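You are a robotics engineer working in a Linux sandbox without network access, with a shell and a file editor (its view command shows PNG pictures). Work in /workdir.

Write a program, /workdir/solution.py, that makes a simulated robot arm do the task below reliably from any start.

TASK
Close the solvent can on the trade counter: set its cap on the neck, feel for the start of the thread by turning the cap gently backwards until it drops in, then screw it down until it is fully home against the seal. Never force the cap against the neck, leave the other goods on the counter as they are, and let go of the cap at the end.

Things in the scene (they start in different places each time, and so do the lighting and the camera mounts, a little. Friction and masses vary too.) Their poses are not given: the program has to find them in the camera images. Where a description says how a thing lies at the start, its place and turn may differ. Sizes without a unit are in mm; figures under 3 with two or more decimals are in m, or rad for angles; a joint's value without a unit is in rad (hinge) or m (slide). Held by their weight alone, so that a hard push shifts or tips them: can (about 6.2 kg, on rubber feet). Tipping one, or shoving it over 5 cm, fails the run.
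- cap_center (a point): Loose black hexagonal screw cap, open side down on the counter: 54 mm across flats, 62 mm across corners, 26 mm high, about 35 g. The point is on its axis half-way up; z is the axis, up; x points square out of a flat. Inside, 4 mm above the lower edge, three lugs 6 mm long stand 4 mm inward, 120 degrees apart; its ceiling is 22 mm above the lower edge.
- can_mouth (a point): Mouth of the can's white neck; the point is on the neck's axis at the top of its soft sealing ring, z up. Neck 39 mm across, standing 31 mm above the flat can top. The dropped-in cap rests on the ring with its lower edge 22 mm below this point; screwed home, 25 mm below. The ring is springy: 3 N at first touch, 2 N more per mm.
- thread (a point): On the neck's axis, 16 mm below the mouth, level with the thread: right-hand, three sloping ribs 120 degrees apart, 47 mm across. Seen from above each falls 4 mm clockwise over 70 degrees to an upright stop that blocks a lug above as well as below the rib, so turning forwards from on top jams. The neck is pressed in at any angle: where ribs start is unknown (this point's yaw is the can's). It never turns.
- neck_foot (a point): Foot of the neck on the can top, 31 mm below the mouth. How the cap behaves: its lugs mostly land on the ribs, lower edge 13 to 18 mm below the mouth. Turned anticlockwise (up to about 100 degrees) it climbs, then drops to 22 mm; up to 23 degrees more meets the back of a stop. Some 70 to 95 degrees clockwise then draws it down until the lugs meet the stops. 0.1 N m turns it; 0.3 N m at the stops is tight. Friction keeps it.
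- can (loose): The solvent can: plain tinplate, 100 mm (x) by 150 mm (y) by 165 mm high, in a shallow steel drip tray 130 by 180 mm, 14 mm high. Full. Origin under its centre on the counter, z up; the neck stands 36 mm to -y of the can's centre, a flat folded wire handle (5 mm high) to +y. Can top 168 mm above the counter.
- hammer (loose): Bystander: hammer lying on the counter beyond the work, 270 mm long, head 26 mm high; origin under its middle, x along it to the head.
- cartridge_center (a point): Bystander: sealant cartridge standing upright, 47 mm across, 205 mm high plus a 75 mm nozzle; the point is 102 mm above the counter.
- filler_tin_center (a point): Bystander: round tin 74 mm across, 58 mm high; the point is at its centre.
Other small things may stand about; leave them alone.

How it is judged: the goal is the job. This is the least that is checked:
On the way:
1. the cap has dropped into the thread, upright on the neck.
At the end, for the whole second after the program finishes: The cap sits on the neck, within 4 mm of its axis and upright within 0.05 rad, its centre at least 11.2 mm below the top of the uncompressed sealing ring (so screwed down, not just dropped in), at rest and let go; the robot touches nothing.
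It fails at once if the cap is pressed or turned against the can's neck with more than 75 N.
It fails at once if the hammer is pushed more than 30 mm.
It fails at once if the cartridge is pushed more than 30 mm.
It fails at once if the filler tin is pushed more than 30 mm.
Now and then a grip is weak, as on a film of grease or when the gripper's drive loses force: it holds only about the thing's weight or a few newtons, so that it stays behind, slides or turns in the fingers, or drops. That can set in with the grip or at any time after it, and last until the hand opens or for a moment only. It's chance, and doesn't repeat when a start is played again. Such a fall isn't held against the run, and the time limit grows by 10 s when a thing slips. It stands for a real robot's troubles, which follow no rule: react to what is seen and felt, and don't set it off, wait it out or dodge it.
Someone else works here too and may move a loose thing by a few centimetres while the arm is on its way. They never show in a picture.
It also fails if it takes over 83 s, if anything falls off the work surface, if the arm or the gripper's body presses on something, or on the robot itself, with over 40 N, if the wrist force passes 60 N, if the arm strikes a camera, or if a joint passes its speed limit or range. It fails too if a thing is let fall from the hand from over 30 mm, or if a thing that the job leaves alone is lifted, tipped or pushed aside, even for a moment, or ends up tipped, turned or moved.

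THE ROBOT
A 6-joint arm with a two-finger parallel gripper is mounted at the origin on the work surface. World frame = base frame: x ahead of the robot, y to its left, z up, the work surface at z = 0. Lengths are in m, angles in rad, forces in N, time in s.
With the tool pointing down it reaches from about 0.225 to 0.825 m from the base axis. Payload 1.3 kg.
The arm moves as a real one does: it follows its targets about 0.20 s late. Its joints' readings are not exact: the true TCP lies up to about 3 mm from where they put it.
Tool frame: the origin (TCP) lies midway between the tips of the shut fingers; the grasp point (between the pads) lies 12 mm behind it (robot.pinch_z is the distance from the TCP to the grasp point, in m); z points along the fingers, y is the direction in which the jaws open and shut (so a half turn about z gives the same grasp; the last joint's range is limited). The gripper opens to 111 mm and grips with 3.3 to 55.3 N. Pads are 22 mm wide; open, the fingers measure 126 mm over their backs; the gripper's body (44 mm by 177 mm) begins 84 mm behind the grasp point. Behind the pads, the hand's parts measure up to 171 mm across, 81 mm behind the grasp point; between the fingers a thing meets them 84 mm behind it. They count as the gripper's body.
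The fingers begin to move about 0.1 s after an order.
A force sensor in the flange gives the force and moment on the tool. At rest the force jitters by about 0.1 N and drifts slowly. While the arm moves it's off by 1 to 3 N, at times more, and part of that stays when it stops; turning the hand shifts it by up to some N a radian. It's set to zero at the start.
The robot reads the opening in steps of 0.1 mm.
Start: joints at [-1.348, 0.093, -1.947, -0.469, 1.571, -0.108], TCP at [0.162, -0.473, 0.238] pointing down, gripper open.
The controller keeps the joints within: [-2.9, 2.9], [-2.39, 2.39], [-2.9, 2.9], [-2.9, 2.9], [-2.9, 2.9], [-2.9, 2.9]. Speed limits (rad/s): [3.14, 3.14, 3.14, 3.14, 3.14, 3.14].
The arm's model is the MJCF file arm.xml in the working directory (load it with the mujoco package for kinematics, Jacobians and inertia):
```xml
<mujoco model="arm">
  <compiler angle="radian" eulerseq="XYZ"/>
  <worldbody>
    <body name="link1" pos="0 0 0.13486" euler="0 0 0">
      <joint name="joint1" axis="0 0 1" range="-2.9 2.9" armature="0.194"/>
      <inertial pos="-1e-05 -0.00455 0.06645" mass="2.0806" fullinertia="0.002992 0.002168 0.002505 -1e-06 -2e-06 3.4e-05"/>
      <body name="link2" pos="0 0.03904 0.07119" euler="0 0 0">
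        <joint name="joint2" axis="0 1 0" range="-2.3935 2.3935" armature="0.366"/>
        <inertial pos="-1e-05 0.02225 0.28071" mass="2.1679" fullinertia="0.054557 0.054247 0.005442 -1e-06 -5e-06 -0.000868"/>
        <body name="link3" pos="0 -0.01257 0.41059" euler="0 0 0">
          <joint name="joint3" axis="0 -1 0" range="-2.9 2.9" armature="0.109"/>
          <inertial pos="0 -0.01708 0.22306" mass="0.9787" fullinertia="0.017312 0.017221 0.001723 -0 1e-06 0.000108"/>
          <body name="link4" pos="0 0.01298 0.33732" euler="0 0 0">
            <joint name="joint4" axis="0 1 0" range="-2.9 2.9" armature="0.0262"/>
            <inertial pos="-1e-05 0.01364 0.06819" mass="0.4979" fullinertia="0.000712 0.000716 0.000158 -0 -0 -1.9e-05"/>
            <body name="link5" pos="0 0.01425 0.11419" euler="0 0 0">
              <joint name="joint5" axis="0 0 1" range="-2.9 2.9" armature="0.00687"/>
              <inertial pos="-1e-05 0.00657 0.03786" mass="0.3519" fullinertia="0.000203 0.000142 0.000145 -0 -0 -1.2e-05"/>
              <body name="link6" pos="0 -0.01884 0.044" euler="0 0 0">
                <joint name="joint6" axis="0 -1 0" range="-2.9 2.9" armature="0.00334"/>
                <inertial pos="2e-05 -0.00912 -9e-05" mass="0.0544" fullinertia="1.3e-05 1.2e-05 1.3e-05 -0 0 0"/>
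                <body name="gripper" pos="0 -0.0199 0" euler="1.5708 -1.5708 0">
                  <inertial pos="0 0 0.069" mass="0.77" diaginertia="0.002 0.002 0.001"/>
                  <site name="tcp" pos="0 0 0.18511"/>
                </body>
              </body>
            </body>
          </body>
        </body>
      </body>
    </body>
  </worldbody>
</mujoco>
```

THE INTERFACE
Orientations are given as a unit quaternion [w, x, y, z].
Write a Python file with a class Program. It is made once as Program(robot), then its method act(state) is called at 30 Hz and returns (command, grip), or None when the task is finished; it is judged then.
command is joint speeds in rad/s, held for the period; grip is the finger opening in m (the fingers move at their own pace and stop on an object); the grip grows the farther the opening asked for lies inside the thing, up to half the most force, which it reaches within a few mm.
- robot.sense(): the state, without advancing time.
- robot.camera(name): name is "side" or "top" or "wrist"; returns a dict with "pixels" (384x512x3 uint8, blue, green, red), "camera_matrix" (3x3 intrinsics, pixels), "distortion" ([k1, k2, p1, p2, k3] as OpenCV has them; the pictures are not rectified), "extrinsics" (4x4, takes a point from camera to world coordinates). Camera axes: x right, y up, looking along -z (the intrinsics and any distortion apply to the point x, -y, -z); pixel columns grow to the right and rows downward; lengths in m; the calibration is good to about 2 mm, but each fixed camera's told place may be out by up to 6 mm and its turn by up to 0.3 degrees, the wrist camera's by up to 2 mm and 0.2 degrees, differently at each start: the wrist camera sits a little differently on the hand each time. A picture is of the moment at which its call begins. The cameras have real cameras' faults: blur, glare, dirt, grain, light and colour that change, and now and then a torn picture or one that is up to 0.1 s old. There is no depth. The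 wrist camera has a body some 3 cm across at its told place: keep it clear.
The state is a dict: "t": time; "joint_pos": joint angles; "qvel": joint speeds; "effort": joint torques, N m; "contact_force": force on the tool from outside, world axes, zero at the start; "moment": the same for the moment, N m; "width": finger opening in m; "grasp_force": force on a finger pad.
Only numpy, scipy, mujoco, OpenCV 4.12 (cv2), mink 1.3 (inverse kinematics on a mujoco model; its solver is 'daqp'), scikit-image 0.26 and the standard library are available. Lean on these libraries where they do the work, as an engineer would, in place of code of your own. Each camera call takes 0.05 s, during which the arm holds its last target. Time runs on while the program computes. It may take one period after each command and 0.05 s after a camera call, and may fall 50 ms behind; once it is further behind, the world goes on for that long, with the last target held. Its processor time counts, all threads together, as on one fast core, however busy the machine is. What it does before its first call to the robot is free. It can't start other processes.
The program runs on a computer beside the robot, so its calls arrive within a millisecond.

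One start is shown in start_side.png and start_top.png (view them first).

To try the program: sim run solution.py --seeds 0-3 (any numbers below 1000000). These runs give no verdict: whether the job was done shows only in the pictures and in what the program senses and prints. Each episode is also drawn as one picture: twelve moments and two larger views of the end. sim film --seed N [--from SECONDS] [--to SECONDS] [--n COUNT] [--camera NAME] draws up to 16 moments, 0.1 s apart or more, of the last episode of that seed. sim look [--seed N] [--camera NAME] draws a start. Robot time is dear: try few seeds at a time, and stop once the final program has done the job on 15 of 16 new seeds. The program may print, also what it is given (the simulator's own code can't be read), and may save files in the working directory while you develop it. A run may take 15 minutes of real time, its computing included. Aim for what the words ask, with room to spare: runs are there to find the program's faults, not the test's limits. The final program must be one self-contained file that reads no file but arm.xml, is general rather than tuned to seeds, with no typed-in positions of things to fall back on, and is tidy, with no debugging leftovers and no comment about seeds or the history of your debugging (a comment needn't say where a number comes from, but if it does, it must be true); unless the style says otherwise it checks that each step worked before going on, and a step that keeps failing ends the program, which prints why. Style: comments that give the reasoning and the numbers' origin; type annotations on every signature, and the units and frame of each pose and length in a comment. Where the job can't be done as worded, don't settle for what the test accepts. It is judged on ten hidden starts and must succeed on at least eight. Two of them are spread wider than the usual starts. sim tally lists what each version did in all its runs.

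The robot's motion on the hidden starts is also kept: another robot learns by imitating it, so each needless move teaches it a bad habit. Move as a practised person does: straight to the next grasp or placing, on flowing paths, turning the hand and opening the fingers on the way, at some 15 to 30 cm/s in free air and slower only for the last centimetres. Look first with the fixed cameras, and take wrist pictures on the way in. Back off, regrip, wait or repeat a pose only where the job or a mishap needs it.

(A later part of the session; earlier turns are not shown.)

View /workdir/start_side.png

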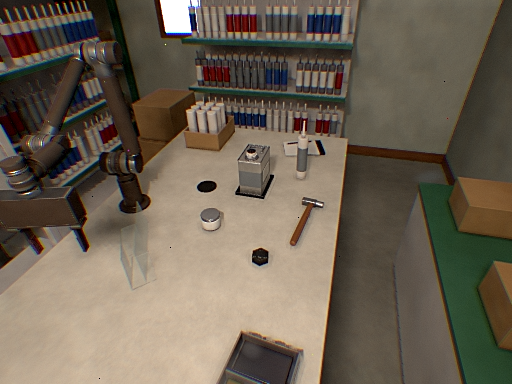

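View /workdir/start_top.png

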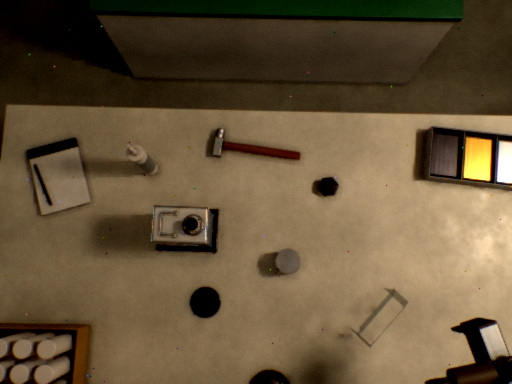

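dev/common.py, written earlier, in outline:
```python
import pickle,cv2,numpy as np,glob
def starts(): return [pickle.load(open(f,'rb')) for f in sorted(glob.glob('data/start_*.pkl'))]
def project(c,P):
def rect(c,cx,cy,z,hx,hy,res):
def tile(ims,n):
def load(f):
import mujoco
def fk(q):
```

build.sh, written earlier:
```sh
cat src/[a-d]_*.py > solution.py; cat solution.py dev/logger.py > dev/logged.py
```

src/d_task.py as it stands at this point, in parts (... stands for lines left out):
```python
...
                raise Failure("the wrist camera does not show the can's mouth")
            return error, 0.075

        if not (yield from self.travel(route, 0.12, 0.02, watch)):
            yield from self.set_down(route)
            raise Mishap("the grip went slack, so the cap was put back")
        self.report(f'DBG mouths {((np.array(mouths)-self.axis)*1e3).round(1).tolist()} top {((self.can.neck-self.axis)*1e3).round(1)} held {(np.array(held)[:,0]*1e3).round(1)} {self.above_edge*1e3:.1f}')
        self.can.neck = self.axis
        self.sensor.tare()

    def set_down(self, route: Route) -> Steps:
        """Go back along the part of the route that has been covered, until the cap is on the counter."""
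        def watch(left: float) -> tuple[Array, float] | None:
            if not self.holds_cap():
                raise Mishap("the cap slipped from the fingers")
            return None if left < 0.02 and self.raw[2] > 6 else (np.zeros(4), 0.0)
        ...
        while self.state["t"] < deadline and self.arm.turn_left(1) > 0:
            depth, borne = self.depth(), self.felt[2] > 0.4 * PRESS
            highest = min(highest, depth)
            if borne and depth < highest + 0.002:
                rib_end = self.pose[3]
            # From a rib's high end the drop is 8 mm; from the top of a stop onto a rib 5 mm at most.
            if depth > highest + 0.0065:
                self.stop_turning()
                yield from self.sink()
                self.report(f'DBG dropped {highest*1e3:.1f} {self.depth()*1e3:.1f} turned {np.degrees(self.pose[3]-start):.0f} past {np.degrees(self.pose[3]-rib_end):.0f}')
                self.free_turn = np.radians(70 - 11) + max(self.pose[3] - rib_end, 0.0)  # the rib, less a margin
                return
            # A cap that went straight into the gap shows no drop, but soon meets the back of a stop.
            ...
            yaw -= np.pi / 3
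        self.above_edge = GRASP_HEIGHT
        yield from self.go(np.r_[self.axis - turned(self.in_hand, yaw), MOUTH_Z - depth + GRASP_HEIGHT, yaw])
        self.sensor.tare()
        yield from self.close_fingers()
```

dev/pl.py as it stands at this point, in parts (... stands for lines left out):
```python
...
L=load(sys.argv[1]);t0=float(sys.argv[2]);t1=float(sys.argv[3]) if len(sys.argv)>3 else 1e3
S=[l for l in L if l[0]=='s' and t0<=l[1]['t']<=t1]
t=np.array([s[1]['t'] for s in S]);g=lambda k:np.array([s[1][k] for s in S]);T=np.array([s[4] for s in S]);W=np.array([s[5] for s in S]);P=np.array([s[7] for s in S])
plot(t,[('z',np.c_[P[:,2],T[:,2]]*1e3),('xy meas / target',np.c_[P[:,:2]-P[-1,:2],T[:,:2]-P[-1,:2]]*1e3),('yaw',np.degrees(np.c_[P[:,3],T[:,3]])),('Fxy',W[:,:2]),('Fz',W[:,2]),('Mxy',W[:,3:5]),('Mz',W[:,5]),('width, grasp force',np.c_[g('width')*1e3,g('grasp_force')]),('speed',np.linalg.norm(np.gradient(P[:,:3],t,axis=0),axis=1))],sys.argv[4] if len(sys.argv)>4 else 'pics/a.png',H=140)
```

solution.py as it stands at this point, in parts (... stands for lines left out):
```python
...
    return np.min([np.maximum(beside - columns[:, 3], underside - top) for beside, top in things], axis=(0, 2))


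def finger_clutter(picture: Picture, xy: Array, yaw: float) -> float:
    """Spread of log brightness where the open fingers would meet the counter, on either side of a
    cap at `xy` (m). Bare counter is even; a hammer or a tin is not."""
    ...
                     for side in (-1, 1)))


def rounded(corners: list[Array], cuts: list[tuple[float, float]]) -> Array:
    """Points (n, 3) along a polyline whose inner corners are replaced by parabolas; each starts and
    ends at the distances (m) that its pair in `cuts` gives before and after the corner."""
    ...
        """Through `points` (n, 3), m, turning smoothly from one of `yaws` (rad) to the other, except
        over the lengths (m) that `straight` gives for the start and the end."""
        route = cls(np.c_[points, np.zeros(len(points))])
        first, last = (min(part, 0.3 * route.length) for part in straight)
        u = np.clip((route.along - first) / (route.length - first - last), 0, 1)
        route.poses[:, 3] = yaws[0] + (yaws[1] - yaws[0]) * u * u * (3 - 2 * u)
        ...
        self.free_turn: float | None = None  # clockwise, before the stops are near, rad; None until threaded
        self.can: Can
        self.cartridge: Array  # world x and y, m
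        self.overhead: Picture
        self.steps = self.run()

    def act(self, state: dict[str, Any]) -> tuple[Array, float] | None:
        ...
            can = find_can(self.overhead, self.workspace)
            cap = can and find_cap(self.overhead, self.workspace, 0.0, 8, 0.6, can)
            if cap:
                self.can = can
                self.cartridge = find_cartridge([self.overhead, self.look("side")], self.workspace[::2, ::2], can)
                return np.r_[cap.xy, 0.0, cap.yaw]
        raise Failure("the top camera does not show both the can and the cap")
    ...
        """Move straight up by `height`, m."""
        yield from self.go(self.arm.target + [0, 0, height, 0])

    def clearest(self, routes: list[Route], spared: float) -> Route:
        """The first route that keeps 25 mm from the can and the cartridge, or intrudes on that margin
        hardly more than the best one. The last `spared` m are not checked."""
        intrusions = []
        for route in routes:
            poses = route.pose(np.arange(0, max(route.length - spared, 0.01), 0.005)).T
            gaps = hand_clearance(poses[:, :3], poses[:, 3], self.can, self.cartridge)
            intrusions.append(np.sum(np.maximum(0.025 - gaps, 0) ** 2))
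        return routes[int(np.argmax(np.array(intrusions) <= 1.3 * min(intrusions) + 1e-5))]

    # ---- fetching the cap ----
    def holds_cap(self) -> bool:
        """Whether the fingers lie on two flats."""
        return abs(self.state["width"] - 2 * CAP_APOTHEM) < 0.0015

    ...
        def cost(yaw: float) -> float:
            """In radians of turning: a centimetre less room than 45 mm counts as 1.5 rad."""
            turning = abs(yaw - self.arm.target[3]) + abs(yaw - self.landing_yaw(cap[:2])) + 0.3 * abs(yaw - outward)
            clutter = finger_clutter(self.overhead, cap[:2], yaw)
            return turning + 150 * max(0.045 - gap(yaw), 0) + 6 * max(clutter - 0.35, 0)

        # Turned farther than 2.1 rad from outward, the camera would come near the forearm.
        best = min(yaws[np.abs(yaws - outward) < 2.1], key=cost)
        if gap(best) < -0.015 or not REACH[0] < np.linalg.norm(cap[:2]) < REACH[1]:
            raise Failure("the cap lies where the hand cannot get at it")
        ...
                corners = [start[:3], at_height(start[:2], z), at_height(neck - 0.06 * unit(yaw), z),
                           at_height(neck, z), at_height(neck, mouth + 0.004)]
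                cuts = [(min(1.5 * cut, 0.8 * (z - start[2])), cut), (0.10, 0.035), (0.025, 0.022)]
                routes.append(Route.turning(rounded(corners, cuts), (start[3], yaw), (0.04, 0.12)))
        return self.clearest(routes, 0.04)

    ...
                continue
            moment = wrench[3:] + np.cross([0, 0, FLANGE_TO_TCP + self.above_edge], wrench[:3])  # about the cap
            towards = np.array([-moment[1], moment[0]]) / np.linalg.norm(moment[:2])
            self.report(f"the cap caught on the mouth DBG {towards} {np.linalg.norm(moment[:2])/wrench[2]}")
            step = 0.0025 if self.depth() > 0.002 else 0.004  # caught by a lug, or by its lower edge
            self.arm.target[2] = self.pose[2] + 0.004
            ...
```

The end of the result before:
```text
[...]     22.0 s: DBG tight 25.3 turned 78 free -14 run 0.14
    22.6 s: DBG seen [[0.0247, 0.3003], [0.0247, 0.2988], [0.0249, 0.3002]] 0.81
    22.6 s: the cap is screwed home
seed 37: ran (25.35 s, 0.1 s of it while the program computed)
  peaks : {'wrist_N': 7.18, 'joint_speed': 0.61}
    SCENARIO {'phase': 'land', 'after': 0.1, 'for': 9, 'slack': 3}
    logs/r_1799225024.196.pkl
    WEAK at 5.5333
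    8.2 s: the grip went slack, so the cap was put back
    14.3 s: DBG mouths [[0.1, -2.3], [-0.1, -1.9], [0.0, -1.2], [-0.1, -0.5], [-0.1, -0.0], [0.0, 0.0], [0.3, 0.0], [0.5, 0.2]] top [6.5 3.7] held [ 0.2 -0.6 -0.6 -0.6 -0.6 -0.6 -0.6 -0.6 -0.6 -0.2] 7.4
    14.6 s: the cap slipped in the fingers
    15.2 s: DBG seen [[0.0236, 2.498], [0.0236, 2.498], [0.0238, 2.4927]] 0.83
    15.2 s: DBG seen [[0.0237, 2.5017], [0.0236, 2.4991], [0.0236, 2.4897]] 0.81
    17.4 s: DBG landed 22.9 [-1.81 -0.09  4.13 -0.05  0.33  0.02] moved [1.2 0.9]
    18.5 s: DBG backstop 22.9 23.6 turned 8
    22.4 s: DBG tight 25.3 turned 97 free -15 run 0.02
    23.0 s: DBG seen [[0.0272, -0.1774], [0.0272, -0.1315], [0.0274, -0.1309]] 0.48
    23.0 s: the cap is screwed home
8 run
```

```bash
cd /workdir; python - <<'E'
s=open('src/d_task.py').read()
def rep(a,b):
    global s
    assert a in s,a
    s=s.replace(a,b)
rep('''            if borne and depth < highest + 0.002:
                rib_end = self.pose[3]
''','''            if borne:
                rib_end = self.pose[3]
''')
rep("self.free_turn = np.radians(70 - 11) + max(self.pose[3] - rib_end, 0.0)  # the rib, less a margin","overshoot = np.clip(self.pose[3] - rib_end, 0.0, np.radians(15))\n                self.free_turn = np.radians(70 - 11) + overshoot  # the rib, less a margin")
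rep('''        self.sensor.tare()
        yield from self.close_fingers()
''','''        self.sensor.tare()
        yield from self.close_fingers()
        held = self.see_cap_in_hand(self.look("wrist"), GRASP_HEIGHT)
        if held is not None:
            self.in_hand = held
''')
rep("route, 0.12, 0.02","route, 0.15, 0.02")
open('src/d_task.py','w').write(s)
E
sh dev/build.sh
cat > dev/paths.py <<'E'
import sys; sys.path.insert(0,'dev')
from common import *
ims=[]
for f in sys.argv[1:]:
    S=[l for l in load(f) if l[0]=='s'];P=np.array([s[7] for s in S]);t=np.array([s[1]['t'] for s in S]);im=np.full((620,480,3),255,np.uint8)
    for p,s in zip(P,S):
        c=(0,0,220) if s[6]<.05 else (200,0,0)
        cv2.circle(im,(int(200-p[1]*520),int(380-p[0]*480)),1,c,-1);cv2.circle(im,(int(200-p[1]*520),int(480-p[2]*520)),1,c,-1)
    for p in P[::8]: cv2.line(im,(int(200-p[1]*520),int(380-p[0]*480)),(int(200-p[1]*520-14*np.sin(p[3])),int(380-p[0]*480-14*np.cos(p[3]))),(0,150,0))
    v=np.linalg.norm(np.gradient(P[:,:3],t,axis=0),axis=1);cv2.polylines(im,[np.c_[t*40,615-v*330].astype(np.int32)],False,(0,0,0));cv2.polylines(im,[np.c_[t*40,560-np.gradient(P[:,3],t)*30].astype(np.int32)],False,(0,150,0))
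    cv2.putText(im,f[-11:],(5,15),0,.5,(0,0,0));im[:,-1]=0;im[-1]=0;ims.append(im)
cv2.imwrite('pics/a.png',tile(ims,4))
E
python dev/paths.py logs/r_1799223534.750.pkl logs/r_1799223590.893.pkl logs/r_1799224446.669.pkl logs/r_1799224988.118.pkl logs/r_1799224923.336.pkl logs/r_1799224983.263.pkl logs/r_1799225024.196.pkl logs/r_1799224923.392.pkl
```

View /workdir/pics/a.png

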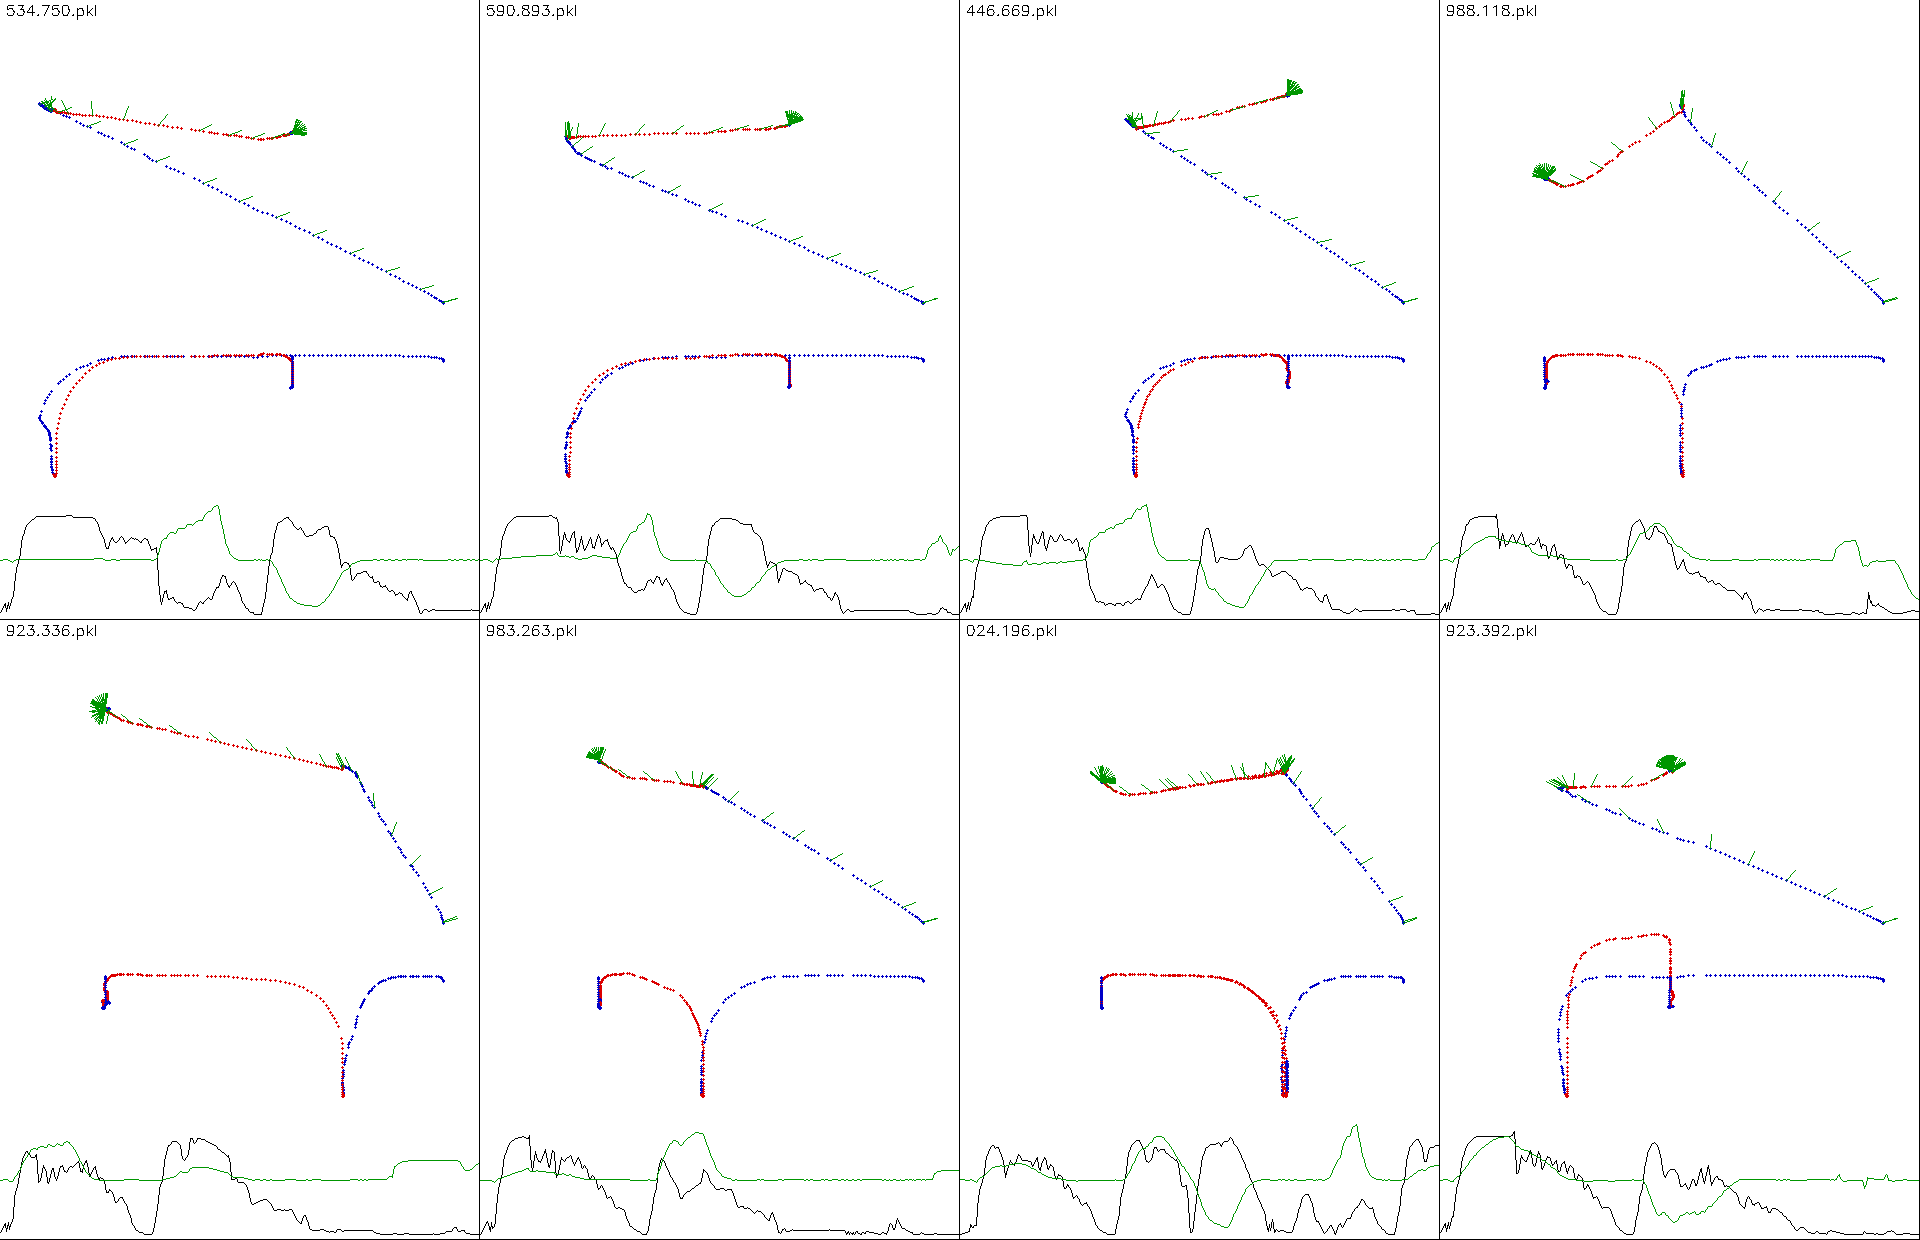

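```bash
cd /workdir; python - <<'E'
import re
s=open('src/d_task.py').read()
def between(a,b,new):
    global s
    i=s.index(a);j=s.index(b,i);s=s[:i]+new+s[j:]
def rep(a,b):
    global s
    assert a in s,a
    s=s.replace(a,b)
rep(''' DBG {towards} {np.linalg.norm(moment[:2])/wrench[2]}")''','")');rep('f"the cap caught on the mouth"','"the cap caught on the mouth"')
s=''.join(l for l in s.splitlines(True) if 'DBG' not in l)
between('    def clearest','    # ---- fetching','''    def clearest(self, routes: list[Route], spared: float) -> Route:
        """The first route that keeps 20 mm from the can and the cartridge (or as much as its ends do),
        else the one that intrudes least on that margin. The last `spared` m are not checked."""
        intrusions = []
        for route in routes:
            poses = route.pose(np.linspace(0, max(route.length - spared, 0.0), 150)).T
            gaps = hand_clearance(poses[:, :3], poses[:, 3], self.can, self.cartridge)
            if gaps.min() >= np.clip(min(gaps[0], gaps[-1]) - 0.004, 0.005, 0.020):
                return route
            intrusions.append(route.length * np.mean(np.maximum(0.020 - gaps, 0) ** 2))
        return routes[int(np.argmin(intrusions))]

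''')
rep("routes.append(Route.turning(rounded(corners, cuts), (start[3], yaw), (0.04, 0.12)))","""# Close by the can, the hand has to be up before it turns.
                routes += [Route.turning(rounded(corners, cuts), (start[3], yaw), (up, 0.11)) for up in (0.04, 0.11)]""")
rep("clutter = finger_clutter(self.overhead, cap[:2], yaw)","clutter = finger_clutter(self.overhead, cap[:2], yaw, self.first_seen)")
rep("                self.can = can\n","                self.can, self.first_seen = can, cap.xy\n")
rep("        self.overhead: Picture\n","        self.overhead: Picture  # the top camera's view of the start\n        self.first_seen: Array  # the cap's place in that view, world x and y, m\n")
rep("        # Turned farther than 2.1 rad from outward, the camera would come near the forearm.\n","        # Within 2.1 rad of outward lie all three pairs of flats, well inside the wrist's range.\n")
open('src/d_task.py','w').write(s)
s=open('src/c_motion.py').read()
between('def finger_clutter','def rounded','''def finger_clutter(picture: Picture, xy: Array, yaw: float, cap_shown: Array) -> float:
    """Spread of log brightness where the open fingers would meet the counter, on either side of a
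    cap at `xy` (m). Bare counter is even; a hammer or a tin is not. The cap itself, which the picture
    shows at `cap_shown` (m), does not count."""
    patch = grid(np.array([0.0, 0.048]), (0.016, 0.010), 0.004).reshape(-1, 2)
    spreads = [0.0]
    for side in (-1, 1):
        places = xy + turned(side * patch, yaw)
        places = places[np.linalg.norm(places - cap_shown, axis=1) > 0.042]
        if len(places):
            spreads.append(float(np.ptp(picture.read(at_height(places, 0.015)))))
    return max(spreads)


''')
s=s.replace("min(part, 0.3 * route.length)","min(part, 0.35 * route.length)")
open('src/c_motion.py','w').write(s)
E
sh dev/build.sh; cat solution.py; awk 'length>120' solution.py
```

```text
"""Close the solvent can: pick up its cap, find the thread by turning backwards, screw it home.

Lengths are in m, angles in rad, forces in N, moments in N m and times in s. Places are in the world
(base) frame unless a comment says otherwise. The hand always points straight down, so its pose is
the TCP's place and a yaw: the world heading of the tool's x axis, the side that carries the camera.
"""
from __future__ import annotations

from collections import Counter
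from collections.abc import Callable, Generator
from dataclasses import dataclass
from typing import Any

import cv2
import mink
import mujoco
import numpy as np

Array = np.ndarray
Steps = Generator[Array, None, Any]  # a motion: yields one joint-speed command (rad/s) per period

# ---- Sizes from the task description (m) ----
CAP_APOTHEM = 0.027
CAP_HEIGHT = 0.026
CAN_HALF = np.array([0.050, 0.075])  # can frame, x and y
TRAY_HALF = np.array([0.065, 0.090])  # can frame, x and y
NECK_OFFSET = 0.036  # from the neck's axis to the can's centre, along the can's +y
CAN_TOP = 0.168
MOUTH_Z = CAN_TOP + 0.031
CARTRIDGE_RADIUS = 0.0235
CARTRIDGE_BODY = 0.205
CARTRIDGE_TIP = 0.280
REACH = (0.225, 0.825)  # from the base axis, tool pointing down

# ---- The robot ----
PERIOD = 1 / 30
START_JOINTS = np.array([-1.348, 0.093, -1.947, -0.469, 1.571, -0.108])
JOINT_SPEED = 2.4  # rad/s, three quarters of the limit
WRIST_RANGE = 2.85  # rad, just inside joint 6's range
FLANGE_TO_TCP = 0.185  # m, from arm.xml; moments are read about the flange
CAMERA_SLANT = 145 / 81  # the wrist camera is 145 mm above a held cap's top and 81 mm beside it

# ---- Choices ----
# TCP above the cap's lower edge, m: the pads cover most of a flat, and the tips clear the counter
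# and, with the cap home, the can's handle even if the TCP is 3 mm lower than it reads.
GRASP_HEIGHT = 0.006
OPEN = 0.078  # m: clears the cap's corners by 8 mm a side
SHUT = 0.044  # m: far enough inside the cap for the full 27 N
CRUISE = 0.30  # m/s in free air
PRESS = 6.0  # N: sinks the cap 1.5 mm into the ring, so that the lugs pass under the ribs
FIRM = 15.0  # N on a pad: a grip with less has gone slack
PAST_MOUTH = 0.009  # m of depth: between lugs on the mouth (4 mm) and on the ribs (13 mm or more)
IN_THREAD = 0.0205  # m of depth: between lugs on the ribs (18 mm at most) and dropped in (22 mm)
# Hand yaw from straight outward, rad, that leaves the wrist 110 degrees for screwing down and 125
# for turning backwards.
WRIST_ROOM = (-0.9, 0.65)
TRIES = 4  # the same mishap this often ends the program
LAST_TRY = 72.0  # s: later than this there is no time to make up for a mishap

# The black sealing ring as it shows in wrist pictures (m).
RING_RADIUS = 0.0175
RING_HEIGHT = 0.002


def unit(angle: float | Array) -> Array:
    """Horizontal unit vector(s) with the given heading(s), rad."""
    return np.stack([np.cos(angle), np.sin(angle)], -1)


def turned(xy: Array, angle: float) -> Array:
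    """Horizontal vector(s) turned anticlockwise by `angle`, rad."""
    return xy @ np.array([unit(angle), unit(angle + np.pi / 2)])


def wrapped(angle: float, period: float) -> float:
    """The angle (rad) brought into +-period / 2."""
    return (angle + period / 2) % period - period / 2


def at_height(xy: Array, z: float | Array) -> Array:
    """Horizontal places (..., 2) and heights (...), m, broadcast into points (..., 3)."""
    return np.stack(np.broadcast_arrays(xy[..., 0], xy[..., 1], z), -1)


def grid(centre: Array, half: tuple[float, float], step: float) -> Array:
    """Horizontal places (nx, ny, 2), `step` apart, within +-`half` of `centre`; all in m."""
    axes = [c + np.arange(-h, h, step) for c, h in zip(centre, half)]
    return np.stack(np.meshgrid(*axes, indexing="ij"), -1)


# ------------------------------------------------------------------------------------- seeing
class Picture:
    """A camera picture that is read at world points, so that shapes can be matched in metres."""

    def __init__(self, shot: dict[str, Array]) -> None:
        self.matrix = shot["camera_matrix"]
        self.distortion = shot["distortion"]
        self.pose = shot["extrinsics"]  # camera to world, m
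        self.eye = self.pose[:3, 3]
        # In log brightness a contrast is the same in dim and in bright light; the 20 grey levels
        # keep the grain in black areas from counting as contrast.
        grey = cv2.cvtColor(shot["pixels"], cv2.COLOR_BGR2GRAY).astype(np.float32)
        self.shade = cv2.GaussianBlur(np.log(grey + 20), (0, 0), 0.7)

    def pixels(self, points: Array) -> Array:
        """Pixel places (..., 2) of world points (..., 3), m.

        This is OpenCV's lens model, written out because cv2.projectPoints also works out Jacobians
        and is too slow for whole grids.
        """
        local = ((points - self.eye) @ self.pose[:3, :3]).astype(np.float32)
        x, y = -local[..., 0] / local[..., 2], local[..., 1] / local[..., 2]
        k1, k2, p1, p2, k3 = self.distortion.tolist()
        (fx, _, cx), (_, fy, cy), _ = self.matrix.tolist()
        r2 = np.minimum(x * x + y * y, 1.5)  # far outside the picture the polynomial folds back
        radial = 1 + r2 * (k1 + r2 * (k2 + r2 * k3))
        return np.stack([fx * (x * radial + 2 * p1 * x * y + p2 * (r2 + 2 * x * x)) + cx,
                         fy * (y * radial + 2 * p2 * x * y + p1 * (r2 + 2 * y * y)) + cy], -1)

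    def read(self, points: Array) -> Array:
        """Log brightness (...) seen at world points (..., 3), m."""
        places = self.pixels(points).reshape(-1, 2)
        rows = np.pad(places, ((0, -len(places) % 256), (0, 0))).reshape(-1, 256, 2)
        values = cv2.remap(self.shade, rows, None, cv2.INTER_LINEAR, borderMode=cv2.BORDER_REPLICATE)
        return values.ravel()[:len(places)].reshape(points.shape[:-1])

    def pixel_size(self, point: Array) -> float:
        """Width (m) of one pixel at a world point, m."""
        return float(np.linalg.norm(point - self.eye) / self.matrix[0, 0])


@dataclass
class Sighting:
    """An outline fitted to one picture."""
    xy: Array  # its axis, world, m
    yaw: float  # heading of a flat, rad (hexagons only)
    support: float  # share of the outline that has an edge where it should
    growth: float  # how much larger than drawn it looks, m


@dataclass
class Can:
    """Where the can stands."""
    neck: Array  # the neck's axis, world x and y, m
    yaw: float  # heading of the can's x axis, rad

    def distance(self, xy: Array, half: Array) -> Array:
        """Signed distance (m) of world places from a rectangle about the can's centre."""
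        beyond = np.abs(turned(xy - self.neck, -self.yaw) - [0, NECK_OFFSET]) - half
        return np.linalg.norm(np.maximum(beyond, 0), axis=-1) + np.minimum(beyond.max(-1), 0)


# (axis xy in m, yaw in rad) -> points on the outline (n, 3), m; their outward normals (n, 2);
# and how much farther out (n), m, each edge may show instead.
Outline = Callable[[Array, float], tuple[Array, Array, Array]]


def cap_outline(eye: Array, lower_edge: float) -> Outline:
    """The top of the upright cap whose lower edge is at the given height (m), seen from `eye`.

    The sides are glossy. One that faces the camera either mirrors the counter or looks black, and
    then the dark outline runs along its lower edge.
    """
    def outline(xy: Array, yaw: float) -> tuple[Array, Array, Array]:
        heading = np.repeat(yaw + np.arange(6) * np.pi / 3, 8)
        along = np.tile(np.linspace(-0.012, 0.012, 8), 6)  # a side is 31 mm; corners are blurred
        normals = unit(heading)
        rim = xy + CAP_APOTHEM * normals + along[:, None] * unit(heading + np.pi / 2)
        skirt = np.sum((eye[:2] - rim) * normals, -1) * CAP_HEIGHT / (eye[2] - lower_edge)
        return at_height(rim, lower_edge + CAP_HEIGHT), normals, np.maximum(skirt, 0)
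    return outline


def ring_outline(eye: Array) -> Outline:
    """The black sealing ring seen from `eye`: its lower edge on the near side, else its upper."""
    def outline(xy: Array, yaw: float) -> tuple[Array, Array, Array]:
        normals = unit(np.arange(48) * np.pi / 24)
        rim = xy + RING_RADIUS * normals
        facing = np.sum((eye[:2] - rim) * normals, -1) > 0
        return at_height(rim, MOUTH_Z - RING_HEIGHT * facing), normals, np.zeros(len(rim))
    return outline


def find_edges(picture: Picture, points: Array, normals: Array, inward: float, outward: Array,
               pixel: float) -> tuple[Array, Array]:
    """Offset (m) and strength of the strongest dark-to-light edge along each point's normal, from
    `inward` inside the point to `outward` outside it (m); `pixel` is a pixel's width there, m."""
    step, window = pixel / 2, 4
    offsets = step * np.arange(-int(inward / step) - window - 1, int(outward.max() / step) + window + 2)
    shade = picture.read(points[:, None] + offsets[:, None] * at_height(normals, 0.0)[:, None])
    offsets = offsets[1:-1]
    slopes = shade[:, 2:] - shade[:, :-2]
    allowed = (offsets <= outward[:, None])[:, window:-window]
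    peak = (slopes[:, window:-window] * allowed).argmax(1) + window
    rows, near = np.arange(len(points))[:, None], peak[:, None] + np.arange(-window, window + 1)
    # The logarithm drags a blurred edge towards its dark side, so place it by plain brightness.
    rise = np.maximum(np.exp(shade[:, 2:]) - np.exp(shade[:, :-2]), 1e-3)[rows, near] ** 2
    return np.sum(rise * offsets[near], 1) / rise.sum(1), slopes[rows[:, 0], peak]


def fit_outline(picture: Picture, outline: Outline, xy: Array, yaw: float, doubt: float) -> Sighting:
    """Pull an outline onto the dark-to-light edges within `doubt` (m) of a guess (m, rad)."""
    pixel = picture.pixel_size(outline(xy, yaw)[0].mean(0))
    growth, support = 0.0, 0.0
    for reach in np.maximum(np.geomspace(doubt, 0.002, 4), 2 * pixel):
        points, normals, skirt = outline(xy, yaw)
        edges, strength = find_edges(picture, points, normals, reach, reach + skirt, pixel)
        found = strength > 0.04

        # Each edge's offset is linear in a shift, a turn (as arc length at the rim) and a growth.
        arms = points[:, :2] - xy
        turning = (arms[:, 0] * normals[:, 1] - arms[:, 1] * normals[:, 0]) / CAP_APOTHEM
        design = np.c_[normals, turning, np.ones(len(points))]
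        damping = np.diag([0.01, 0.01, 0.01, 3.0])
        trust = found * np.minimum(strength, 0.25) / 0.25 * np.where(skirt > pixel, 0.4, 1.0)
        weights, wanted = trust * np.where(skirt > pixel, 0.1, 1.0), edges - skirt / 2
        for _ in range(6):  # reweighted least squares: shadows and fingers give stray edges
            weighted = design.T * weights
            change = np.linalg.solve(weighted @ design + damping, weighted @ wanted)
            wanted = edges - skirt * (edges - design @ change > skirt / 2)
            misfit = wanted - design @ change
            weights = trust / (1 + (misfit / (0.7 * pixel)) ** 2)
        xy, yaw, growth = xy + change[:2], yaw + change[2] / CAP_APOTHEM, change[3]
        support = np.mean(found & (np.abs(misfit) < max(0.6 * pixel, 0.0008)))
    return Sighting(xy, float(yaw), float(support), float(growth))


def highest_peaks(scores: Array, count: int) -> Array:
    """Indices (count, 2) of the highest local maxima of a 2-D array."""
    peaks = np.argwhere(scores == cv2.dilate(scores, np.ones((9, 9))))
    return peaks[np.argsort(-scores[tuple(peaks.T)])[:count]]


def dark_spots(picture: Picture, places: Array, z: float, inner: float, outer: float,
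               count: int) -> list[tuple[Array, float]]:
    """The `count` places of a grid, at height `z`, that best look dark within radius `inner` and
    light all round at radius `outer` (all in m), each with that contrast."""
    step = places[1, 0, 0] - places[0, 0, 0]
    plan = picture.read(at_height(places, z))
    side = int(round(1.6 * inner / step)) | 1
    margin = int(np.ceil(outer / step))
    padded = np.pad(cv2.blur(plan, (3, 3)), margin, mode="edge")
    shifts = margin + np.round(unit(np.arange(12) * np.pi / 6) * outer / step).astype(int)
    ring = np.sort([padded[i:i + plan.shape[0], j:j + plan.shape[1]] for i, j in shifts], axis=0)
    # The ring's darker parts decide, bar the darkest: one dark neighbour is allowed.
    contrast = ring[1:5].mean(0) - cv2.blur(plan, (side, side))
    return [(places[i, j], float(contrast[i, j])) for i, j in highest_peaks(contrast, count)
            if contrast[i, j] > 0.1]


def circle_votes(picture: Picture, places: Array, z: float, radius: float) -> Array:
    """For each place of a grid at height `z`: how well (-1 to 1) the edge directions about it fit a
    dark disc of `radius` (all in m). Directions survive shadow and glare better than darkness."""
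    step = places[1, 0, 0] - places[0, 0, 0]
    slopes = np.array(np.gradient(picture.read(at_height(places, z))))
    slopes /= np.linalg.norm(slopes, axis=0) + 0.03
    half = int(radius / step) + 3
    around = step * np.mgrid[-half:half + 1, -half:half + 1]
    band = np.exp(-((np.linalg.norm(around, axis=0) - radius) / step) ** 2)
    return sum(cv2.filter2D(slopes[k], -1, around[k] * band / (radius * band.sum())) for k in (0, 1))


def find_can(picture: Picture, places: Array) -> Can | None:
    """The can in a picture from above: a round dark mouth with the top's four edges about it."""
    along = np.linspace(-0.85, 0.85, 8)[:, None]
    normals = unit(np.arange(4) * np.pi / 2)[:, None]
    sides = (normals + along * turned(normals, np.pi / 2)) * CAN_HALF + [0, NECK_OFFSET]
    probes = sides[:, :, None] + normals[:, :, None] * np.linspace(-0.006, 0.006, 5)[:, None]
    yaws = np.radians(np.arange(0, 360, 4))
    probes = np.array([turned(probes, yaw) for yaw in yaws])  # yaw, side, along, across, xy
    round_about = unit(np.arange(12) * np.pi / 6)
    votes = circle_votes(picture, places, MOUTH_Z, RING_RADIUS)
    best, best_score = None, 0.03  # real cans score 0.07 and more
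    for i, j in highest_peaks(votes, 16):
        neck = places[i, j]
        steps = np.diff(picture.read(at_height(neck + probes, CAN_TOP)), axis=-1)
        # A geometric mean, as all four sides have to be there.
        edges = np.exp(np.log(np.abs(np.median(steps, axis=2)).max(-1) + 0.01).mean(-1))
        contrast = (np.percentile(picture.read(at_height(neck + 0.034 * round_about, CAN_TOP)), 25)
                    - picture.read(at_height(neck + 0.010 * round_about, MOUTH_Z)).mean())
        score = edges.max() * votes[i, j] * np.sqrt(np.clip(contrast, 0, 0.5))
        if score > best_score:
            best, best_score = Can(neck, float(yaws[edges.argmax()])), score
    return best


def find_cap(picture: Picture, places: Array, lower_edge: float, count: int, support: float,
             can: Can | None = None) -> Sighting | None:
    """The upright cap with its lower edge at the given height (m), among the `count` darkest spots
    of a grid, with more than `support` of its outline showing. Spots on `can` are passed over."""
< truncated lines 291-805 >
...n(seen[-3:], axis=0) - cap if len(seen) >= 3 else np.zeros(4)
            if np.linalg.norm(error[:2]) > 0.02 or abs(error[3]) > 0.3:  # it has been moved
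                cap = cap + error
                return None
            if len(seen) >= 3 and np.linalg.norm(seen[-1][:2] - (cap + error)[:2]) < 0.005 or left < 0.035:
                return error, 0.0
            waited += PERIOD * (self.speed == 0)
            if waited > 1.5:
                raise Mishap("the wrist camera does not show the cap")
            return error, 0.05

        while not (yield from self.travel(self.route_to_cap(cap), 0.25, 0.03, watch)):
            self.report("the cap is not where it was")
        yield from self.hold(0.15)  # the arm lags; the fingers take another 0.1 s to start
        yield from self.close_fingers()
        self.above_edge, self.free_turn = self.pose[2] - cap[2], None

    def close_fingers(self) -> Steps:
        """Grip, and check that the grip is firm and across the flats."""
        self.grip = SHUT
        firm = 0
        for _ in range(round(0.8 / PERIOD)):
            yield self.arm.command(self.arm.target)
            firm = firm + 1 if self.holds_cap() and self.state["grasp_force"] > FIRM else 0
            if firm == 2:
                return
        raise Mishap("the fingers have no firm grip on the flats")

    def route_to_neck(self) -> Route:
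        """Up in one arc, in over the can with the camera leading, and down to just above the mouth."""
        start, neck = self.arm.target, self.can.neck
        yaw = self.landing_yaw(start[:2])
        mouth = MOUTH_Z + self.above_edge  # TCP height with the cap's lower edge level with the mouth
        routes = []
        for z in (mouth + 0.035, CARTRIDGE_TIP + 0.04):
            for cut in (0.16, 0.10, 0.05, 0.02):
                corners = [start[:3], at_height(start[:2], z), at_height(neck - 0.06 * unit(yaw), z),
                           at_height(neck, z), at_height(neck, mouth + 0.004)]
                cuts = [(min(1.5 * cut, 0.8 * (z - start[2])), cut), (0.10, 0.035), (0.025, 0.022)]
                # Close by the can, the hand has to be up before it turns.
                routes += [Route.turning(rounded(corners, cuts), (start[3], yaw), (up, 0.11)) for up in (0.04, 0.11)]
        return self.clearest(routes, 0.04)

    def carry(self) -> Steps:
        """Carry the cap to just above the neck.

        Each picture shows both the held cap and the mouth, so lining the two up cancels the errors of
        the camera's mount and of the joint readings.
        """
        route = self.route_to_neck()
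        mouths: list[Array] = []
        held: list[Array] = []  # the cap as in `in_hand`, were it still as high in the fingers as grasped
        grasped, next_look, waited = self.above_edge, 0.0, 0.0

        def watch(left: float) -> tuple[Array, float] | None:
            nonlocal next_look, waited
            if not self.holds_cap():
                raise Mishap("the cap slipped from the fingers")
            # Under 6 N the cap creeps out of the fingers. Once over the can, the neck is the nearer rest.
            if self.state["grasp_force"] < 6 and self.can.distance(self.arm.target[:2], CAN_HALF) > 0.02:
                return None
            # The first look at the cap is taken once it is clear of its shadow on the counter. The
            # mouth shows from 22 cm away until, at 3 cm, the cap hides it.
            near = np.linalg.norm(self.pose[:2] - self.can.neck) < 0.22 and self.pose[2] > MOUTH_Z
            if (near and left > 0.03 or not held and self.pose[2] > 0.11) and self.state["t"] >= next_look:
                next_look = self.state["t"] + 0.17
                picture = self.look("wrist")
                cap = self.see_cap_in_hand(picture, grasped)
                mouth = find_mouth(picture, self.can.neck) if near else None
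                held.extend([] if cap is None else [cap])
                mouths.extend([mouth.xy] if mouth else [])
            if held:
                # A cap that has slid down the pads seems to have moved towards the camera; as grasped
                # it is within 2.5 mm of the TCP.
                first = held[0][0] if abs(held[0][0]) < 0.0025 else 0.0
                self.in_hand = np.median(held[-3:], axis=0)
                creep = self.in_hand[0] - first if self.in_hand[0] - first > 0.0012 else 0.0
                self.in_hand[0] -= creep
                self.above_edge = grasped + creep * CAMERA_SLANT
            self.axis = agreed(mouths) if mouths else self.can.neck
            error = np.r_[self.axis - turned(self.in_hand, route.poses[-1, 3]) - self.can.neck, self.above_edge - grasped, 0]
            waited += PERIOD * (self.speed == 0)
            if len(mouths) >= (2 if waited < 1.0 else 1):
                return error, 0.0
            if waited > 2.0:
                raise Failure("the wrist camera does not show the can's mouth")
            return error, 0.075

        if not (yield from self.travel(route, 0.15, 0.02, watch)):
            yield from self.set_down(route)
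            raise Mishap("the grip went slack, so the cap was put back")
        self.can.neck = self.axis
        self.sensor.tare()

    def set_down(self, route: Route) -> Steps:
        """Go back along the part of the route that has been covered, until the cap is on the counter."""
        def watch(left: float) -> tuple[Array, float] | None:
            if not self.holds_cap():
                raise Mishap("the cap slipped from the fingers")
            return None if left < 0.02 and self.raw[2] > 6 else (np.zeros(4), 0.0)

        self.speed = 0.0
        yield from self.travel(route.back_from(self.arm.target), 0.3, 0.03, watch)
        yield from self.hold(0.1)
        yield from self.let_go()

    def see_cap_in_hand(self, picture: Picture, above_edge: float) -> Array | None:
        """The held cap as in `in_hand` (m), supposing the TCP is `above_edge` (m) over its lower edge."""
        outline = cap_outline(picture.eye, self.pose[2] - above_edge)
        cap = max((fit_outline(picture, outline, self.pose[:2] + ahead * unit(self.pose[3]),
                               self.pose[3] + np.pi / 2, 0.005) for ahead in (0.0, 0.006)),
                  key=lambda fit: fit.support)
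        return turned(cap.xy - self.pose[:2], -self.pose[3]) if cap.support > 0.45 else None

    # ---- on the neck ----
    def depth(self) -> float:
        """The held cap's lower edge below the mouth, m."""
        return MOUTH_Z - (self.pose[2] - self.above_edge)

    def press(self, force: float, spin: float = 0.0) -> Array:
        """One period's command that presses down with `force` (N) and turns at `spin` (rad/s).

        The arm gives about 1 mm for 3 N and its joints' friction is worth some 10 N, which makes an
        integrating force loop swing. So the target is put above or below the height that is read, by
        0.6 mm per newton of error. In the air the cap then sinks at about 15 mm/s.
        """
        # A slack grip is borne with until the cap is over the neck, where it is safe to let go.
        slack = self.state["grasp_force"] < FIRM and self.depth() > 0.013
        if slack or not self.holds_cap() or self.depth() > 0.030:
            raise Mishap("the cap slipped in the fingers")
        if np.linalg.norm(self.felt[:3]) > 35:
            raise Mishap("the cap binds on the neck")
        target = self.arm.target.copy()
        height = self.pose[2] + np.clip(0.0006 * (self.felt[2] - force), -0.004, 0.007)
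        target[2] += 0.6 * (height - target[2])
        if self.depth() > PAST_MOUTH:  # the neck guides the cap: let the target follow
            target[:2] += 1.5 * PERIOD * (self.pose[:2] - target[:2])
        self.spin += np.clip(spin - self.spin, -0.2, 0.2)
        target[3] += self.spin * PERIOD
        # Under a weak grip the cap may shift in the fingers, but the neck stays where it was seen.
        drift = self.pose[:2] + turned(self.in_hand, self.pose[3]) - self.can.neck
        self.axis = self.can.neck + drift * min(1.0, 0.0035 / (np.linalg.norm(drift) + 1e-9))
        return self.arm.command(target)

    def stop_turning(self, back_off: float = 0.0) -> None:
        """Take back the target's lead over the hand, and `back_off` (rad) more, so no torque builds up."""
        self.arm.target[3] = self.pose[3] - np.sign(self.spin) * back_off
        self.spin = 0.0

    def sink(self) -> Steps:
        """Let the cap down until it rests on something."""
        resting = 0
        for _ in range(round(4.0 / PERIOD)):
            yield self.press(PRESS)
            resting = resting + 1 if self.felt[2] > 0.6 * PRESS else 0
            if resting == 3:
                return
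        raise Mishap("the cap finds nothing to rest on")

    def set_on_neck(self) -> Steps:
        """Lower the cap over the neck until its lugs rest on the ribs, or lower.

        The neck takes the cap from about 3 mm off. Farther off, the side of the cap that is nearest
        the neck's axis catches on the mouth, and the moment tells which side that is.
        """
        for _ in range(5):
            yield from self.sink()
            if self.depth() > PAST_MOUTH:
                return
            if self.state["grasp_force"] < FIRM:  # then the depth is not to be trusted
                raise Mishap("the cap slipped in the fingers")
            wrench = np.zeros(6)
            for _ in range(10):
                yield self.press(PRESS)
                wrench += self.felt
            if self.depth() > PAST_MOUTH:
                continue
            moment = wrench[3:] + np.cross([0, 0, FLANGE_TO_TCP + self.above_edge], wrench[:3])  # about the cap
            towards = np.array([-moment[1], moment[0]]) / np.linalg.norm(moment[:2])
            self.report("the cap caught on the mouth")
            step = 0.0025 if self.depth() > 0.002 else 0.004  # caught by a lug, or by its lower edge
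            self.arm.target[2] = self.pose[2] + 0.004
            yield from self.go(self.arm.target + np.r_[step * towards, 0, 0])
        raise Mishap("the cap will not go over the neck")

    def find_thread(self) -> Steps:
        """Turn the cap backwards until it drops in, and note how far it is then sure to turn forwards."""
        highest, rib_end = self.depth(), self.pose[3]
        stopped_at = np.inf  # yaw at which the cap last met resistance, rad
        torques: list[float] = []
        deadline = self.state["t"] + 12
        while self.state["t"] < deadline and self.arm.turn_left(1) > 0:
            depth, borne = self.depth(), self.felt[2] > 0.4 * PRESS
            highest = min(highest, depth)
            if borne:
                rib_end = self.pose[3]
            # From a rib's high end the drop is 8 mm; from the top of a stop onto a rib 5 mm at most.
            if depth > highest + 0.0065:
                self.stop_turning()
                yield from self.sink()
                overshoot = np.clip(self.pose[3] - rib_end, 0.0, np.radians(15))
                self.free_turn = np.radians(70 - 11) + overshoot  # the rib, less a margin
                return
            # A cap that went straight into the gap shows no drop, but soon meets the back of a stop.
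            # Friction on the ribs grows with the load and is not to be taken for that.
            torques.append(self.felt[5] + 0.008 * self.felt[2])
            if torques[-1] < np.median(torques[-30:]) - 0.15:
                again, stopped_at = abs(self.pose[3] - stopped_at) < 0.1, self.pose[3]
                self.stop_turning(0.04)
                for _ in range(8):
                    yield self.press(PRESS)
                yield from self.sink()
                if self.depth() > IN_THREAD or again:
                    self.free_turn = np.radians(70 + 23 - 11)  # the rib and the gap, less a margin
                    return
            # Creep while the cap is falling; go slowly where it may already be in and near a stop.
            yield self.press(PRESS, 0.1 if not borne else 0.3 if depth > 0.0185 else 0.65)
        raise Mishap("the cap has not dropped into the thread")

    def screw_down(self) -> Steps:
        """Turn clockwise until the lugs meet the stops: briskly while the way is free, then slowly.

        The wrist gives 11 N m a radian and obeys 0.13 s late, so the last stretch goes at 0.2 rad/s.
        The turn ends at 0.25 N m above the running torque; it then peaks near 0.45 N m, which is tight
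        and under a third of what the neck may bear (75 N at 22 mm).
        """
        start = self.pose[3]
        slow_from = start - self.free_turn
        torques: list[float] = []
        while self.free_turn > -np.radians(50) and self.arm.turn_left(-1) > 0:
            self.free_turn = self.pose[3] - slow_from
            torques.append(self.felt[5])
            if len(torques) > 3 and torques[-1] > np.median(torques[-30:]) + 0.25:
                self.stop_turning(0.02)
                if self.free_turn < np.radians(10):
                    return
                self.free_turn = None
                raise Mishap("the cap stuck early")
            yield self.press(PRESS, -0.6 if self.arm.target[3] > slow_from else -0.2)
        self.free_turn = min(self.free_turn + np.radians(30), 0.0)  # it may have turned in the fingers
        raise Mishap("the lugs have not met the stops")

    def let_go(self) -> Steps:
        """Take the load off, so that the arm does not spring, and open the fingers."""
        self.stop_turning()
        self.arm.target[:3] = self.pose[:3] + [0, 0, 0.001]
        yield from self.hold(0.2)
        self.grip = OPEN
        yield from self.hold(0.4)

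    def regrip(self) -> Steps:
        """Take the cap afresh where it sits on the neck, leaving the wrist room for the coming turns."""
        seen = self.see_cap_on_neck()
        if seen is None:
            raise Mishap("the cap is not to be seen on the neck")
        depth, flat = seen
        if depth <= IN_THREAD:
            self.free_turn = None
        yaw = self.pose[3] + wrapped(flat + np.pi / 2 - self.pose[3], np.pi / 3)
        outward = np.arctan2(self.axis[1], self.axis[0])
        while yaw - outward < WRIST_ROOM[0]:
            yaw += np.pi / 3
        while self.free_turn is None and yaw - outward > WRIST_ROOM[1]:
            yaw -= np.pi / 3
        self.above_edge = GRASP_HEIGHT
        yield from self.go(np.r_[self.axis - turned(self.in_hand, yaw), MOUTH_Z - depth + GRASP_HEIGHT, yaw])
        self.sensor.tare()
        yield from self.close_fingers()
        held = self.see_cap_in_hand(self.look("wrist"), GRASP_HEIGHT)
        if held is not None:
            self.in_hand = held
                routes.append(Route.turning(rounded(corners, cuts), (start[3], yaw), (0.0, z - end[2] - cuts[1][1] / 2)))
            error = np.r_[self.axis - turned(self.in_hand, route.poses[-1, 3]) - self.can.neck, self.above_edge - grasped, 0]
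```

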